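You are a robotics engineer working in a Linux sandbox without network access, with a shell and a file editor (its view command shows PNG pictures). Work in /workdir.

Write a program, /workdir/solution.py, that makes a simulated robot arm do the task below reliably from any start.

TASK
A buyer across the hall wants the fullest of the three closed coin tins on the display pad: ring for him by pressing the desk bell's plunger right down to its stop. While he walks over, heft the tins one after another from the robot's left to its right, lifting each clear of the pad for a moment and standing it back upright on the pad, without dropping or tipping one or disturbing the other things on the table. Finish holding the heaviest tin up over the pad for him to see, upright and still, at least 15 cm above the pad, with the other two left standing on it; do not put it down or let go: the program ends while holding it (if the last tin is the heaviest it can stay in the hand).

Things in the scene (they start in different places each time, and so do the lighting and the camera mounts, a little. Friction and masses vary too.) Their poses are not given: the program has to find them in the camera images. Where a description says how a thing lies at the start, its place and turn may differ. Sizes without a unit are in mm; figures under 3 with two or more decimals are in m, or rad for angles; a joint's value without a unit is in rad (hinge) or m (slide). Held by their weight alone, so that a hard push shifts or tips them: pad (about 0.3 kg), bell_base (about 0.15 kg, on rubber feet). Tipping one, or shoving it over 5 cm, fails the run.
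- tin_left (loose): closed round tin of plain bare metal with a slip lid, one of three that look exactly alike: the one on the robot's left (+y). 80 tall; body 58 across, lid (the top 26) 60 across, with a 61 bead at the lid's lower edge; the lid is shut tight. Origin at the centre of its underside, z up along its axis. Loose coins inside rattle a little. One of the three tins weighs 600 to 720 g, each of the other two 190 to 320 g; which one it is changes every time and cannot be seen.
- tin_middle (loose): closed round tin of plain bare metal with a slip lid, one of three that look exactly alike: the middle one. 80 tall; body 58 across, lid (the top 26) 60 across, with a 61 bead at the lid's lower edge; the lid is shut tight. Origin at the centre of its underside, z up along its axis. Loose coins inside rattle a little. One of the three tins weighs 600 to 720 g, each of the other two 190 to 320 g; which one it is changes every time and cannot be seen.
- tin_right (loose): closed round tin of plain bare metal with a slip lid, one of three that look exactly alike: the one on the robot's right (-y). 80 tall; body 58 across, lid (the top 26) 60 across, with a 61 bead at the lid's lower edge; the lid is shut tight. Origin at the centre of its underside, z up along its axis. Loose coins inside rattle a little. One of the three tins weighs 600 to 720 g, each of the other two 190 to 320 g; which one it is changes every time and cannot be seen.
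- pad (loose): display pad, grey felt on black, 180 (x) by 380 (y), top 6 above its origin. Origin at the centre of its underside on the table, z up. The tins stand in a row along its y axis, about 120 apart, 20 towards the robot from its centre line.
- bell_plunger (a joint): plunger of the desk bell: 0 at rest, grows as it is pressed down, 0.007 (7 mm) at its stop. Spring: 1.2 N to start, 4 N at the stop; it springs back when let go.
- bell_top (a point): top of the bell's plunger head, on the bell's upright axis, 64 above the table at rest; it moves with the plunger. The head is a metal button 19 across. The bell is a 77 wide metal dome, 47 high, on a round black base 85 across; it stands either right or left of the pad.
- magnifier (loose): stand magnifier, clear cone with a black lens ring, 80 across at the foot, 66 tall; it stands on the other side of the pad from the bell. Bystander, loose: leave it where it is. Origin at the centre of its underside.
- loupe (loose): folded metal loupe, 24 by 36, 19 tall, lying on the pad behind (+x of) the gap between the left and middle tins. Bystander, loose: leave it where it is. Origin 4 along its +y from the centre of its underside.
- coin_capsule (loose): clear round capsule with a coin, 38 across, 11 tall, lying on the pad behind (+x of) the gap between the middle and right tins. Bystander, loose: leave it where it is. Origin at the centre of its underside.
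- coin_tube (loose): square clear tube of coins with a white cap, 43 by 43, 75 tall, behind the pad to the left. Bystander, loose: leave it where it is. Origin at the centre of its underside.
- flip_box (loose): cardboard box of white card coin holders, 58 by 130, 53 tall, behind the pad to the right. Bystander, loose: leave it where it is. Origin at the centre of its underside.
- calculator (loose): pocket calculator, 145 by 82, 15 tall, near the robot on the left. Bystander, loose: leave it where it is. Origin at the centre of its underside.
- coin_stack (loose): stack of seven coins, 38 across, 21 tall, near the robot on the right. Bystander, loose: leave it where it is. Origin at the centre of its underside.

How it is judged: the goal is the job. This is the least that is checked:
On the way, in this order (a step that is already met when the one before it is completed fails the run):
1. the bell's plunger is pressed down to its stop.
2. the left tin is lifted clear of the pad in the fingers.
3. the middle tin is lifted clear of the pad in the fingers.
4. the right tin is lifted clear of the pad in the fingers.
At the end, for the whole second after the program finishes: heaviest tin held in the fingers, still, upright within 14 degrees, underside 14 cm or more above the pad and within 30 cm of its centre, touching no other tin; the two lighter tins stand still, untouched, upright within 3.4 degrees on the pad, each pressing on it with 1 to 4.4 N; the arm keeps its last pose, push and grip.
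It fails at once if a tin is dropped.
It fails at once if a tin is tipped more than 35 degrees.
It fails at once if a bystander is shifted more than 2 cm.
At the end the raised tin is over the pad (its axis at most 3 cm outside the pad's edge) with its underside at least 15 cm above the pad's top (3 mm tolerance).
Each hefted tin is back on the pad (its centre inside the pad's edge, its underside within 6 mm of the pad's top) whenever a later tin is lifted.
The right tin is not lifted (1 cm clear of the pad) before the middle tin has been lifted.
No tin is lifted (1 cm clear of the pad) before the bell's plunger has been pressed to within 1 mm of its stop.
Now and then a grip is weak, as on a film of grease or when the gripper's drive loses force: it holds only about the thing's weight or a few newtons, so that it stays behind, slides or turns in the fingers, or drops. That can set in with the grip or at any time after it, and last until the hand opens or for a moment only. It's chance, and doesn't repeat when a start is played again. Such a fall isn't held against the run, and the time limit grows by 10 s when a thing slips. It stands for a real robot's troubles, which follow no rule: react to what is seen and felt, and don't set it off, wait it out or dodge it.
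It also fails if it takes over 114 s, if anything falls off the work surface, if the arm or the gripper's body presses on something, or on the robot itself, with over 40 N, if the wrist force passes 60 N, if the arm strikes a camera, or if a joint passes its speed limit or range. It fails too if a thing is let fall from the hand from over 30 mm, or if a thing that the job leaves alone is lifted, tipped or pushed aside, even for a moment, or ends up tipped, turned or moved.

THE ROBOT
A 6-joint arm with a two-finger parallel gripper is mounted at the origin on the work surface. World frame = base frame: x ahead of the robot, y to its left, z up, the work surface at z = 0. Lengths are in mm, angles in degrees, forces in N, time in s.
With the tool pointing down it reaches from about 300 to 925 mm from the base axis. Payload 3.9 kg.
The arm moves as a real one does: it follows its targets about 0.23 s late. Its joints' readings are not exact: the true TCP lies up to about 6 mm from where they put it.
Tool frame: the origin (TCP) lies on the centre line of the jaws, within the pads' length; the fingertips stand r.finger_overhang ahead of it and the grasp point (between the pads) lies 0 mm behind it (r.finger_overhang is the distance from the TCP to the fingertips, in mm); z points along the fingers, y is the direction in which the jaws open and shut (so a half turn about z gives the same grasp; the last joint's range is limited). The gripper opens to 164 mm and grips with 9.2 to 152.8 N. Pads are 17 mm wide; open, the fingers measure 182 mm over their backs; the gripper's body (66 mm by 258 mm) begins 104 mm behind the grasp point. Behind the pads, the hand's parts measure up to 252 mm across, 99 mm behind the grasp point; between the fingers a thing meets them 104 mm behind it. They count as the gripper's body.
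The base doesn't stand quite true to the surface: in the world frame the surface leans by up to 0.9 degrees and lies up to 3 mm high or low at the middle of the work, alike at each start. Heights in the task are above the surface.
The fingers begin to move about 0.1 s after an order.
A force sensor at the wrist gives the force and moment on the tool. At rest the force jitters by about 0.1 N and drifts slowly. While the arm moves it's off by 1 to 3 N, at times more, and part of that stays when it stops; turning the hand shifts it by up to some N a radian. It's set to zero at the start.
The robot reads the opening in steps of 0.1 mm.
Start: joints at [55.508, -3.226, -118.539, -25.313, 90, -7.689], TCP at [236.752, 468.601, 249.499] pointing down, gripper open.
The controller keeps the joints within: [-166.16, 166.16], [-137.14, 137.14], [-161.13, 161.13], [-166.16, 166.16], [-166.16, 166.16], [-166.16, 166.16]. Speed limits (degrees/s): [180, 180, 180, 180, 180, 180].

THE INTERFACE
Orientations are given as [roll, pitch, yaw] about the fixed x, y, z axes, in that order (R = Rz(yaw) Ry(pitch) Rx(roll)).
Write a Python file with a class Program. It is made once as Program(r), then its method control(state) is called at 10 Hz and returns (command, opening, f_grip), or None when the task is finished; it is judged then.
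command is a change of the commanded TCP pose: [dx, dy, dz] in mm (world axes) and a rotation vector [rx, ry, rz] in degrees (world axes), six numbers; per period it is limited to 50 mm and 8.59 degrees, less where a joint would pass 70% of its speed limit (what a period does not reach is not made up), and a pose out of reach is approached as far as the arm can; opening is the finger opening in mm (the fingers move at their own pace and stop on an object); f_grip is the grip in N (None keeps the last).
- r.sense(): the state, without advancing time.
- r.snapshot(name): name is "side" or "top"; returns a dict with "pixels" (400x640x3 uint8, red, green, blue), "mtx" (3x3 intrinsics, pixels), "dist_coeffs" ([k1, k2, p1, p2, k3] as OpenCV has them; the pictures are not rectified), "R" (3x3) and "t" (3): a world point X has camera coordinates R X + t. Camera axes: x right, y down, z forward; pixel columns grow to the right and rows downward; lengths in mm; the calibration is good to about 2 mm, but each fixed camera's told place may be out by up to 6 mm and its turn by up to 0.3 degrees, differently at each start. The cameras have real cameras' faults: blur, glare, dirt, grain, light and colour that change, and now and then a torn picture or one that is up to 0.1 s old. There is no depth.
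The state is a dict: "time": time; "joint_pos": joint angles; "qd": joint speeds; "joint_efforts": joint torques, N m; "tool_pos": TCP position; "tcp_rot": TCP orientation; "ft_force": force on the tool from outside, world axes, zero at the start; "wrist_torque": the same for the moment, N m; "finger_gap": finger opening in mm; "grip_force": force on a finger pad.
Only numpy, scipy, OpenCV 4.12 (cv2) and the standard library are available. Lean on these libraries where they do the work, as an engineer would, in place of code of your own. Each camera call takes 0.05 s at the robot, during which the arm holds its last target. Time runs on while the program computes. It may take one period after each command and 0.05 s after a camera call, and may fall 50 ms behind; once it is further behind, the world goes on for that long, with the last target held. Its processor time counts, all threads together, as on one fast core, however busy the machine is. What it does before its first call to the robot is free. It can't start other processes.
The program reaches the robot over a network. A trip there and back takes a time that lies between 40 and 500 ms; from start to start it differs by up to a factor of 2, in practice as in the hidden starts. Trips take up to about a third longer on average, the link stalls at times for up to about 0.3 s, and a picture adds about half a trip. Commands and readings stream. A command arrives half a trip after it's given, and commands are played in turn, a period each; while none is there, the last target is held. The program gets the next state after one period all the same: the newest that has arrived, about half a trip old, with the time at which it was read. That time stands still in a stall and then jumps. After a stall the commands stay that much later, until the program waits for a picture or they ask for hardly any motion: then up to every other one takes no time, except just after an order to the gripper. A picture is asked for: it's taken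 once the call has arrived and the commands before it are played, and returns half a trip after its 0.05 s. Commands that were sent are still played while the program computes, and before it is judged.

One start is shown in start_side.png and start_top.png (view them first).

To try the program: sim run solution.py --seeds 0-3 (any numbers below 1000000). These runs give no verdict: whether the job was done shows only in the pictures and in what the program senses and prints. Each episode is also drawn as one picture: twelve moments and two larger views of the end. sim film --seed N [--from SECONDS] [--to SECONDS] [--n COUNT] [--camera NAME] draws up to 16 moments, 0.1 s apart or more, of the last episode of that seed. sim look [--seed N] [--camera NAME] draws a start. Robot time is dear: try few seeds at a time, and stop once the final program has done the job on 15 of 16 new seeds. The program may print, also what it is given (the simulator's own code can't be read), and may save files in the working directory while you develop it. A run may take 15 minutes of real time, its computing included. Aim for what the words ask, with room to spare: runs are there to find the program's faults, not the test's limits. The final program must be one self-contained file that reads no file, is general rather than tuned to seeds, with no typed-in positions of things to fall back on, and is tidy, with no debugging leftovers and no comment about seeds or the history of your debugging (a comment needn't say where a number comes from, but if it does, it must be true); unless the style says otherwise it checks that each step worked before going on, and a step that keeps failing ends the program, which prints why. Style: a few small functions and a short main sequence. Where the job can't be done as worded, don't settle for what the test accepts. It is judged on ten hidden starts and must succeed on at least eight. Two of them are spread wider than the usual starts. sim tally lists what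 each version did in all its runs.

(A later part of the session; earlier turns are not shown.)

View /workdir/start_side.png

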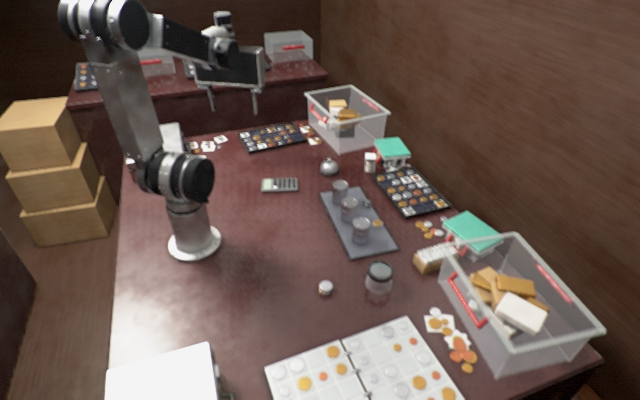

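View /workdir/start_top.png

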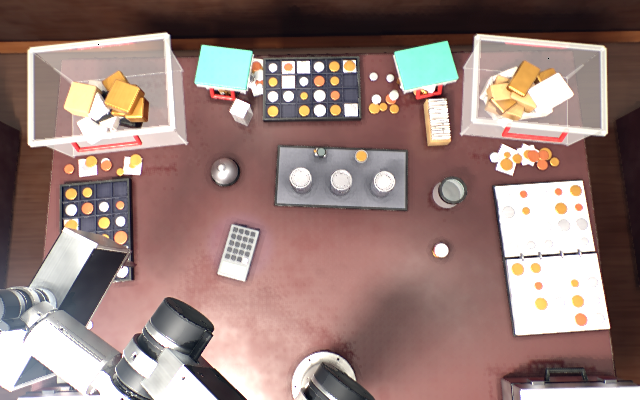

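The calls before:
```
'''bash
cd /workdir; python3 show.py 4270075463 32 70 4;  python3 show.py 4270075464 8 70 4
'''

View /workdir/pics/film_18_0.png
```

```text
32.26 cz 88.3 z 42.32 F [-0.32  0.54 -0.74] T [26 -3 -4] gap 110.0 g 0.0 110
32.68 cz 141.4 z 74.87 F [-0.58  0.69 -0.00] T [ 7  5 -5] gap 110.0 g 0.0 110
33.08 cz 150.0 z 129.06 F [-0.44  0.80  0.99] T [-1 -6  1] gap 110.0 g 0.0 110
33.46 cz 150.0 z 149.82 F [ 0.25  2.92  0.21] T [203 -56 -10] gap 110.0 g 0.0 110
33.88 cz 138.2 z 150.45 F [-0.06 -2.31  0.43] T [-169   44   -4] gap 110.0 g 0.0 110
34.27 cz 96.0 z 144.14 F [-0.45 -0.02  0.69] T [-7 17  6] gap 110.0 g 0.0 110
34.68 cz 53.8 z 108.22 F [-0.69  0.23 -0.26] T [17 15 -2] gap 110.0 g 0.0 110
35.08 cz 42.0 z 69.15 F [ 0.37 -0.68 -0.37] T [-10   0  -7] gap 110.0 g 0.0 110
35.45 cz 42.0 z 45.42 F [-0.82 -0.22 -0.41] T [-10  -4   8] gap 110.0 g 0.0 110
35.89 cz 42.0 z 42.45 F [-0.74 -0.02  0.17] T [-5 11  6] gap 110.0 g 0.0 110
36.27 cz 42.0 z 42.28 F [-0.60  0.02  0.31] T [-7  7  4] gap 110.0 g 0.0 110
36.68 cz 42.0 z 42.27 F [-0.71 -0.01  0.20] T [ 4  2  3] gap 110.0 g 0.0 0
37.08 cz 42.0 z 42.28 F [-0.77  0.02  0.21] T [-12  21   3] gap 82.9 g 0.0 0
37.48 cz 42.0 z 42.32 F [-1.35 -0.46  2.10] T [-69 382  11] gap 58.3 g 50.0 0
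37.86 cz 42.0 z 42.32 F [-1.42 -0.45  2.11] T [-70 388   9] gap 58.3 g 50.0 0
38.28 cz 42.0 z 42.34 F [-1.28 -0.43  2.07] T [-82 375   2] gap 58.3 g 50.0 0
38.67 cz 44.5 z 42.34 F [-1.36 -0.46  2.11] T [-73 382  10] gap 58.3 g 50.0 0
39.06 cz 59.0 z 42.38 F [-0.93  0.21 -6.02] T [-37  44   4] gap 58.3 g 50.0 0
39.47 cz 68.0 z 53.23 F [-1.27  0.42 -6.16] T [-32   5  -2] gap 58.3 g 50.0 0
39.88 cz 68.0 z 66.16 F [-0.41  0.33 -6.03] T [-33  17   4] gap 58.3 g 50.0 0
40.28 cz 68.0 z 68.13 F [-0.56  0.39 -6.34] T [-32   6   0] gap 58.3 g 50.0 0
40.68 cz 68.0 z 68.28 F [-0.51  0.24 -6.33] T [-29   3  -7] gap 58.3 g 50.0 0
41.08 cz 67.8 z 68.27 F [-0.59  0.38 -6.38] T [-25   4  -8] gap 58.3 g 50.0 0
41.48 cz 62.2 z 68.27 F [-0.56  0.47 -6.30] T [-24   6   3] gap 58.3 g 50.0 0
41.86 cz 52.5 z 65.71 F [-0.97  0.02 -6.05] T [-22  15  -3] gap 58.3 g 50.0 0
42.28 cz 44.2 z 56.07 F [-0.35 -0.28 -6.17] T [-45   5  -2] gap 58.3 g 50.0 0
42.68 cz 42.0 z 46.93 F [-0.03  0.24 -6.23] T [-47   9   0] gap 58.3 g 50.0 0
43.08 cz 42.0 z 42.65 F [-0.65  0.22 -6.02] T [-37  21   4] gap 58.3 g 50.0 0
43.48 cz 42.0 z 42.38 F [-0.95  0.24 -4.35] T [-32 148   9] gap 58.3 g 50.0 0
43.88 cz 42.0 z 42.35 F [-1.05  0.02 -2.90] T [-58 230  -1] gap 58.3 g 50.0 110
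44.28 cz 42.0 z 42.52 F [-0.58  0.31 -0.04] T [-3 10  4] gap 94.1 g 0.0 110
44.68 cz 42.0 z 42.44 F [-0.67  0.15  0.05] T [ 7  6  3] gap 110.0 g 0.0 110
45.08 cz 42.0 z 42.36 F [-0.67  0.17  0.05] T [ 4  7 -4] gap 110.0 g 0.0 110
45.48 cz 73.6 z 42.36 F [-0.65  0.03  0.21] T [  2 -17  -2] gap 110.0 g 0.0 110
45.88 cz 131.4 z 58.08 F [-0.94 -0.40 -0.65] T [  0 -12  -5] gap 110.0 g 0.0 110
46.25 cz 150.0 z 107.50 F [-0.32 -0.11  0.20] T [ 14  -3 -12] gap 110.0 g 0.0 110
46.68 cz 150.0 z 146.77 F [-0.81  1.88  0.15] T [152  -4  -3] gap 110.0 g 0.0 110
47.08 cz 144.7 z 150.87 F [-0.84 -0.67  1.71] T [-33 -36   0] gap 110.0 g 0.0 110
47.48 cz 108.0 z 148.96 F [-1.16 -0.39  0.38] T [-79  39  12] gap 110.0 g 0.0 110
47.88 cz 62.3 z 122.12 F [ 0.51  1.82 -0.41] T [-2 -1 -5] gap 110.0 g 0.0 110
48.28 cz 42.0 z 77.17 F [-0.93  0.03 -0.32] T [ 6  8  3] gap 110.0 g 0.0 110
48.67 cz 42.0 z 47.26 F [-0.40  0.04 -0.34] T [18 -4  0] gap 110.0 g 0.0 110
49.08 cz 42.0 z 42.52 F [-0.36  0.31  0.35] T [ 7 -8  3] gap 110.0 g 0.0 110
49.48 cz 42.0 z 42.29 F [-0.51  0.44  0.27] T [  2  11   1] gap 110.0 g 0.0 110
49.88 cz 42.0 z 42.26 F [-0.53  0.49  0.24] T [ 16   4   6] gap 110.0 g 0.0 0
50.28 cz 42.0 z 42.26 F [-0.43  0.47  0.32] T [ 12  16 -13] gap 103.0 g 0.0 0
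50.68 cz 42.0 z 42.30 F [-1.01  0.37  1.54] T [-21 213  -1] gap 58.6 g 50.0 0
51.08 cz 42.0 z 42.32 F [-1.07  0.28  1.42] T [-31 212   0] gap 58.6 g 50.0 0
51.48 cz 42.0 z 42.31 F [-1.10  0.32  1.35] T [-50 211   5] gap 58.6 g 50.0 0
51.84 cz 42.6 z 42.34 F [-1.19  0.27  1.39] T [-29 204  -1] gap 58.6 g 50.0 0
52.26 cz 55.0 z 42.34 F [ 0.13  0.30 -0.75] T [ -29 -122   -7] gap 58.6 g 50.0 0
52.67 cz 67.4 z 51.02 F [ 0.03  0.37 -3.28] T [-30 -19  -4] gap 58.6 g 50.0 0
53.08 cz 68.0 z 65.27 F [-0.68  0.36 -2.20] T [-12   2   9] gap 58.6 g 50.0 0
53.48 cz 68.0 z 68.11 F [-0.57  0.26 -2.46] T [-16   9   1] gap 58.6 g 50.0 0
53.89 cz 68.0 z 68.27 F [-0.52  0.23 -2.53] T [-15  12   3] gap 58.6 g 50.0 0
54.28 cz 68.0 z 68.30 F [-0.47  0.24 -2.54] T [-2  1 -1] gap 58.6 g 50.0 0
54.67 cz 64.2 z 68.22 F [-0.52  0.17 -2.54] T [-21   4  -5] gap 58.6 g 50.0 0
55.08 cz 55.0 z 66.39 F [-1.03  0.15 -2.70] T [-18   4   7] gap 58.6 g 50.0 0
55.48 cz 45.8 z 57.51 F [-0.50  0.24 -2.19] T [-21   4  -3] gap 58.6 g 50.0 0
55.84 cz 42.0 z 48.94 F [-0.72  0.39 -2.54] T [-10   2  11] gap 58.6 g 50.0 0
56.27 cz 42.0 z 42.90 F [-0.64 -0.06 -3.24] T [-18   3   2] gap 58.6 g 50.0 0
56.67 cz 42.0 z 42.35 F [-0.64  0.04 -2.42] T [-16  25   6] gap 58.6 g 50.0 0
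57.08 cz 42.0 z 42.28 F [-0.91  0.09 -1.27] T [ 15 111  -4] gap 58.6 g 50.0 110
57.48 cz 42.0 z 42.39 F [-0.58  0.06 -0.06] T [-1  6  3] gap 85.7 g 0.0 110
57.89 cz 42.0 z 42.39 F [-0.58  0.18  0.08] T [-8 20 -2] gap 110.0 g 0.0 110
58.29 cz 42.0 z 42.34 F [-0.72  0.12  0.04] T [ 3  9  8] gap 110.0 g 0.0 110
58.68 cz 60.6 z 42.33 F [-0.63  0.15  0.02] T [-3  3 -1] gap 110.0 g 0.0 110
59.08 cz 118.4 z 53.42 F [-0.61  0.07 -0.55] T [-3 -9  7] gap 110.0 g 0.0 110
59.47 cz 150.0 z 101.42 F [-0.04 -0.10  0.58] T [  3  10   3] gap 110.0 g 0.0 110
8.37 cz 83.5 z 86.29 F [-0.71 -0.00  0.47] T [-10  -7  -6] gap 0.5 g 0.0 0
8.75 cz 81.5 z 84.36 F [-0.60  0.12  0.25] T [ -6 -11  -2] gap 0.5 g 0.0 0
9.17 cz 79.5 z 82.32 F [-0.72 -0.08  0.22] T [-10 -14 -12] gap 0.5 g 0.0 0
9.52 cz 77.5 z 80.54 F [-0.66  0.14  0.22] T [ -2 -21   1] gap 0.5 g 0.0 0
9.97 cz 75.5 z 78.28 F [-0.95  0.07 -0.07] T [ -4 -15  -1] gap 0.5 g 0.0 0
10.36 cz 73.5 z 76.35 F [-0.45 -0.01  0.18] T [-16 -12  -3] gap 0.5 g 0.0 0
10.76 cz 72.1 z 74.37 F [-1.11 -0.09  1.28] T [-84 135   5] gap 0.5 g 0.7 0
11.16 cz 71.3 z 72.73 F [-0.91 -0.14  1.77] T [-82 159   9] gap 0.5 g 1.0 0
11.57 cz 70.5 z 71.84 F [-1.00 -0.36  2.22] T [-90 167  -6] gap 0.5 g 1.2 0
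11.97 cz 69.7 z 71.02 F [-0.93 -0.62  2.58] T [-89 161  -4] gap 0.5 g 1.3 0
12.34 cz 68.9 z 70.30 F [-1.05 -0.63  2.93] T [-96 173   1] gap 0.5 g 1.5 0
12.74 cz 68.1 z 69.49 F [-1.47 -0.50  3.74] T [-108  183  -10] gap 0.5 g 1.6 0
13.17 cz 67.3 z 68.61 F [-1.46 -0.29  4.03] T [-124  198    1] gap 0.5 g 1.8 0
13.57 cz 66.7 z 67.86 F [-2.61 -0.92  6.67] T [-260  536    4] gap 0.5 g 3.1 0
13.95 cz 66.7 z 67.66 F [-5.94 -1.93 12.86] T [-561 1398    4] gap 0.5 g 6.4 0
14.37 cz 66.7 z 67.61 F [-6.14 -1.97 13.41] T [-578 1461   20] gap 0.5 g 6.7 0
14.72 cz 77.2 z 67.60 F [-6.14 -1.98 13.48] T [-574 1470   12] gap 0.5 g 6.7 0
15.17 cz 113.4 z 72.31 F [ 0.58  0.28  1.30] T [ 148 -407  -19] gap 0.5 g 1.0 0
15.53 cz 145.2 z 100.24 F [-0.86  0.54 -0.25] T [ -5 -11   0] gap 0.5 g 0.0 0
15.95 cz 150.0 z 136.97 F [-0.44 -0.28  0.48] T [-6 -9  2] gap 0.5 g 0.0 110
16.35 cz 150.0 z 149.51 F [-0.98  0.10  0.00] T [ 14   7   7] gap 23.9 g 0.0 110
16.76 cz 150.0 z 150.28 F [-0.75  0.48  0.20] T [ 23   2   0] gap 84.6 g 0.0 110
17.17 cz 150.0 z 150.93 F [ 0.15  1.10  0.04] T [ 6  5 -3] gap 110.0 g 0.0 110
17.52 cz 150.0 z 151.02 F [ 0.53  0.48 -0.34] T [ -8 -19   2] gap 110.0 g 0.0 110
17.95 cz 150.0 z 151.01 F [ 0.16  0.32 -0.77] T [ -8 -23  15] gap 110.0 g 0.0 110
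18.36 cz 150.0 z 151.02 F [ 0.44  0.09  0.19] T [-30 -15   6] gap 110.0 g 0.0 110
18.77 cz 138.2 z 150.99 F [ 0.29  0.45  0.11] T [-32 -19   5] gap 110.0 g 0.0 110
19.17 cz 96.0 z 144.13 F [-0.18 -0.43  0.74] T [-10 -11   4] gap 110.0 g 0.0 110
19.56 cz 53.8 z 109.50 F [ 0.65  0.20 -0.18] T [ 0 -9 -2] gap 110.0 g 0.0 110
19.94 cz 42.0 z 66.84 F [ 0.28  0.27 -0.34] T [  9 -17  -5] gap 110.0 g 0.0 110
20.37 cz 42.0 z 43.87 F [ 0.33  0.36 -0.37] T [  3 -20   5] gap 110.0 g 0.0 110
20.74 cz 42.0 z 42.45 F [ 0.43  0.21  0.09] T [ -5 -19 -11] gap 110.0 g 0.0 110
21.17 cz 42.0 z 42.30 F [ 0.45  0.21  0.08] T [  9 -11 -12] gap 110.0 g 0.0 110
21.57 cz 42.0 z 42.31 F [ 0.40  0.09  0.08] T [ -1 -18   4] gap 110.0 g 0.0 0
21.96 cz 42.0 z 42.29 F [ 0.45  0.15  0.09] T [ -8 -17 -11] gap 86.6 g 0.0 0
22.36 cz 42.0 z 42.36 F [ 0.08  0.10  1.01] T [-19 177  -4] gap 58.6 g 50.0 0
22.76 cz 42.0 z 42.35 F [ 0.09  0.03  0.98] T [ -6 188   3] gap 58.6 g 50.0 0
23.16 cz 42.0 z 42.34 F [ 0.09  0.03  1.03] T [-14 187  -1] gap 58.6 g 50.0 0
23.57 cz 44.5 z 42.33 F [-0.04  0.11  0.97] T [-20 181   3] gap 58.6 g 50.0 0
23.96 cz 59.0 z 42.57 F [ 0.59  0.53 -3.12] T [-17  -4   3] gap 58.6 g 50.0 0
24.34 cz 68.0 z 53.90 F [ 0.64 -0.58 -2.53] T [-14 -17   2] gap 58.6 g 50.0 0
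24.72 cz 68.0 z 65.94 F [ 0.43  0.77 -2.40] T [-12 -14  -2] gap 58.6 g 50.0 0
25.17 cz 68.0 z 68.16 F [ 0.51  0.39 -2.56] T [ -8  -9 -17] gap 58.6 g 50.0 0
25.53 cz 68.0 z 68.27 F [ 0.64  0.45 -2.64] T [-28 -10   2] gap 58.6 g 50.0 0
25.96 cz 67.8 z 68.30 F [ 0.50  0.51 -2.64] T [-5 -9 -5] gap 58.6 g 50.0 0
26.37 cz 62.2 z 68.25 F [ 0.54  0.51 -2.57] T [-6 -7 -6] gap 58.6 g 50.0 0
26.77 cz 52.5 z 64.87 F [ 0.28  0.05 -1.95] T [ -2  -4 -12] gap 58.6 g 50.0 0
27.14 cz 44.2 z 56.61 F [ 0.43  0.09 -2.53] T [ -9 -12   1] gap 58.6 g 50.0 0
27.56 cz 42.0 z 47.73 F [ 0.49  0.24 -2.61] T [ -9 -13   3] gap 58.6 g 50.0 0
27.97 cz 42.0 z 42.76 F [ 0.37  0.66 -2.61] T [-1 -6 -6] gap 58.6 g 50.0 0
28.35 cz 42.0 z 42.37 F [ 0.49  0.51 -1.93] T [ -8  26 -19] gap 58.6 g 50.0 0
28.76 cz 42.0 z 42.37 F [ 0.19  0.43 -0.88] T [  2 144  -2] gap 58.6 g 50.0 110
29.14 cz 42.0 z 42.39 F [ 0.68  0.57 -0.06] T [  7 -23  -8] gap 96.8 g 0.0 110
29.56 cz 42.0 z 42.44 F [ 0.80  0.61  0.02] T [  4 -11 -10] gap 110.0 g 0.0 110
29.96 cz 42.0 z 42.44 F [ 0.69  0.59  0.03] T [ -4 -14 -25] gap 110.0 g 0.0 110
30.37 cz 73.6 z 42.40 F [ 1.09  0.63  0.42] T [  7 -40  -3] gap 110.0 g 0.0 110
30.77 cz 131.4 z 62.66 F [-1.19  0.60 -0.79] T [  9 -26  -2] gap 110.0 g 0.0 110
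31.17 cz 150.0 z 116.96 F [ 0.29  0.42  0.51] T [ 2 -6  2] gap 110.0 g 0.0 110
31.56 cz 150.0 z 147.55 F [-0.06  2.12  0.91] T [165  46  -7] gap 110.0 g 0.0 110
31.97 cz 144.7 z 150.79 F [ 0.18  0.59 -0.38] T [-73 -49  14] gap 110.0 g 0.0 110
32.36 cz 108.0 z 148.30 F [ 0.12  0.24  1.37] T [-51 -58   5] gap 110.0 g 0.0 110
32.75 cz 62.3 z 120.42 F [-0.36  0.04  1.31] T [ -6 -16   0] gap 110.0 g 0.0 110
33.15 cz 42.0 z 75.36 F [-0.41  1.07  0.19] T [-10 -23  -2] gap 110.0 g 0.0 110
33.56 cz 42.0 z 45.88 F [-0.28  0.91 -0.50] T [  8 -25  -7] gap 110.0 g 0.0 110
33.97 cz 42.0 z 42.51 F [ 0.29  0.23  0.00] T [ -3 -11  -9] gap 110.0 g 0.0 110
34.37 cz 42.0 z 42.32 F [ 0.28  0.22  0.10] T [ -9 -14  -5] gap 110.0 g 0.0 110
34.76 cz 42.0 z 42.30 F [ 0.28  0.20  0.14] T [ -7 -22  -1] gap 110.0 g 0.0 0
35.16 cz 42.0 z 42.27 F [ 0.29  0.24  0.19] T [  0 -15  -7] gap 99.7 g 0.0 0
35.57 cz 42.0 z 42.38 F [-0.02  0.27  0.60] T [-17  60   4] gap 58.6 g 50.0 0
35.96 cz 42.0 z 42.34 F [ 0.07  0.20  0.72] T [-5 49 12] gap 58.6 g 50.0 0
36.35 cz 42.0 z 42.36 F [-0.02  0.24  0.63] T [ -8  77 -14] gap 58.6 g 50.0 0
36.77 cz 42.6 z 42.36 F [ 0.14  0.20  0.64] T [-15  55   7] gap 58.6 g 50.0 0
37.15 cz 55.0 z 42.34 F [ 0.50  0.19  0.62] T [-15 -27  -2] gap 58.6 g 50.0 0
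37.57 cz 67.4 z 51.26 F [ 0.46  0.66 -1.99] T [ -3 -23   1] gap 58.6 g 50.0 0
37.95 cz 68.0 z 64.70 F [-0.12  0.75 -1.62] T [ -4 -20  -2] gap 58.6 g 50.0 0
38.33 cz 68.0 z 68.10 F [ 0.58  0.36 -2.01] T [-10  -8 -14] gap 58.6 g 50.0 0
38.76 cz 68.0 z 68.26 F [ 0.69  0.27 -1.94] T [ -1 -13  -8] gap 58.6 g 50.0 0
38.92 cz 68.0 z 68.28 F [ 0.61  0.32 -2.15] T [-13 -26  -5] gap 58.6 g 50.0 0
39.54 cz 64.2 z 68.30 F [ 0.67  0.32 -2.07] T [-11 -16  -5] gap 58.6 g 50.0 0
39.97 cz 55.0 z 66.66 F [ 0.53  0.19 -1.84] T [ -5 -31 -13] gap 58.6 g 50.0 0
40.37 cz 45.8 z 57.82 F [ 0.08  0.26 -1.94] T [  3 -15   4] gap 58.6 g 50.0 0
40.75 cz 42.0 z 48.62 F [ 0.41  0.44 -2.17] T [-2 -9 -7] gap 58.6 g 50.0 0
41.16 cz 42.0 z 42.96 F [ 0.63  0.42 -1.84] T [ -9 -14  -2] gap 58.6 g 50.0 0
41.56 cz 42.0 z 42.36 F [ 0.33  0.51 -1.33] T [  5  14   1] gap 58.6 g 50.0 0
41.96 cz 42.0 z 42.34 F [ 0.11  0.52 -0.47] T [ 29  86  12] gap 58.6 g 50.0 110
42.36 cz 42.0 z 42.39 F [ 0.33  0.45  0.46] T [  8 -24  -5] gap 83.2 g 0.0 110
42.77 cz 42.0 z 42.40 F [ 0.28  0.39  0.43] T [ -5 -14   2] gap 109.9 g 0.0 110
43.15 cz 42.0 z 42.43 F [ 0.24  0.46  0.56] T [ -2 -34  10] gap 110.0 g 0.0 110
43.53 cz 60.6 z 42.33 F [ 0.14  0.52  0.40] T [ 11 -28  -3] gap 110.0 g 0.0 110
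43.97 cz 118.4 z 52.73 F [ 0.52  0.66 -0.11] T [  1 -34   4] gap 110.0 g 0.0 110
44.37 cz 150.0 z 103.19 F [-0.04  0.49  0.44] T [  0 -26  10] gap 110.0 g 0.0 110
44.77 cz 150.0 z 144.75 F [ 0.15  1.04  0.28] T [ 59 -12   4] gap 110.0 g 0.0 110
45.14 cz 144.7 z 150.58 F [ 0.26  0.99  1.01] T [  2 -36  -2] gap 110.0 g 0.0 110
45.57 cz 108.0 z 147.60 F [ 0.16 -0.42 -0.05] T [-42  19   5] gap 110.0 g 0.0 110
45.96 cz 62.3 z 119.50 F [ 0.62  0.38  0.34] T [ -6 -14  11] gap 110.0 g 0.0 110
46.36 cz 42.0 z 74.48 F [ 0.52  0.52 -0.64] T [  3 -15  -7] gap 110.0 g 0.0 110
46.76 cz 42.0 z 46.04 F [ 0.48 -0.04 -0.26] T [  2 -19 -13] gap 110.0 g 0.0 110
47.14 cz 42.0 z 42.53 F [ 0.37  0.45  0.23] T [  7  -3 -11] gap 110.0 g 0.0 110
47.56 cz 42.0 z 42.30 F [ 0.40  0.33  0.18] T [  3 -17  -3] gap 110.0 g 0.0 110
47.95 cz 42.0 z 42.28 F [ 0.30  0.34  0.27] T [ -6 -21   0] gap 110.0 g 0.0 0
48.36 cz 42.0 z 42.28 F [ 0.29  0.37  0.40] T [ 13 -28  -5] gap 100.8 g 0.0 0
48.77 cz 42.0 z 42.33 F [ 0.31  0.43  0.92] T [12 70 -1] gap 58.6 g 50.0 0
49.17 cz 42.0 z 42.37 F [ 0.40  0.36  0.86] T [  5  62   5] gap 58.6 g 50.0 0
49.56 cz 42.0 z 42.38 F [ 0.38  0.37  0.92] T [13 63 -9] gap 58.6 g 50.0 0
49.97 cz 42.6 z 42.37 F [ 0.42  0.37  0.90] T [ 12  65   2] gap 58.6 g 50.0 0
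50.37 cz 55.0 z 42.35 F [ 2.34 -0.23  1.28] T [ -98 -474    7] gap 58.6 g 50.0 0
50.77 cz 67.4 z 50.55 F [ 0.34 -0.16 -5.98] T [-25 -42  -4] gap 58.6 g 50.0 0
51.17 cz 68.0 z 64.90 F [-0.05  0.50 -5.72] T [-17 -20  -6] gap 58.6 g 50.0 0
51.57 cz 68.0 z 68.11 F [ 0.14  0.26 -6.03] T [-15 -20 -12] gap 58.6 g 50.0 0
51.97 cz 68.0 z 68.25 F [ 0.14  0.37 -5.97] T [ -9 -24   5] gap 58.6 g 50.0 0
52.35 cz 68.0 z 68.29 F [ 0.19  0.32 -6.07] T [-15 -17   2] gap 58.6 g 50.0 0
52.62 cz 64.2 z 68.32 F [ 0.16  0.31 -6.02] T [-12 -26   3] gap 58.6 g 50.0 0
53.16 cz 55.0 z 68.14 F [ 0.13  0.46 -5.59] T [-10 -21  -7] gap 58.6 g 50.0 0
53.57 cz 45.8 z 61.23 F [ 0.40  0.67 -5.81] T [  0 -16  11] gap 58.6 g 50.0 0
53.95 cz 42.0 z 51.80 F [ 0.36  0.03 -5.68] T [-11 -23  -4] gap 58.6 g 50.0 0
54.33 cz 42.0 z 44.47 F [ 0.29  0.46 -5.84] T [ -2 -23   1] gap 58.6 g 50.0 0
54.76 cz 42.0 z 42.38 F [ 0.13  0.25 -5.63] T [ 2  9  2] gap 58.6 g 50.0 0
55.17 cz 42.0 z 42.38 F [-0.15  0.53 -4.06] T [ 28 168 -14] gap 58.6 g 50.0 110
55.56 cz 42.0 z 42.60 F [ 0.25  0.48  0.00] T [ -9 -18  -3] gap 77.2 g 0.0 110
55.96 cz 42.0 z 42.54 F [ 0.30  0.52 -0.01] T [ -1 -14   5] gap 109.9 g 0.0 110
56.37 cz 42.0 z 42.42 F [ 0.29  0.57  0.29] T [  1 -16   6] gap 110.0 g 0.0 110
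56.73 cz 60.6 z 42.44 F [ 0.34  0.52  0.27] T [-10 -21  -4] gap 110.0 g 0.0 110
57.17 cz 118.4 z 49.30 F [ 0.06  0.60 -0.74] T [  1 -19 -14] gap 110.0 g 0.0 110
57.56 cz 150.0 z 96.12 F [ 0.08  0.59 -0.08] T [-6 -9  1] gap 110.0 g 0.0 110
```

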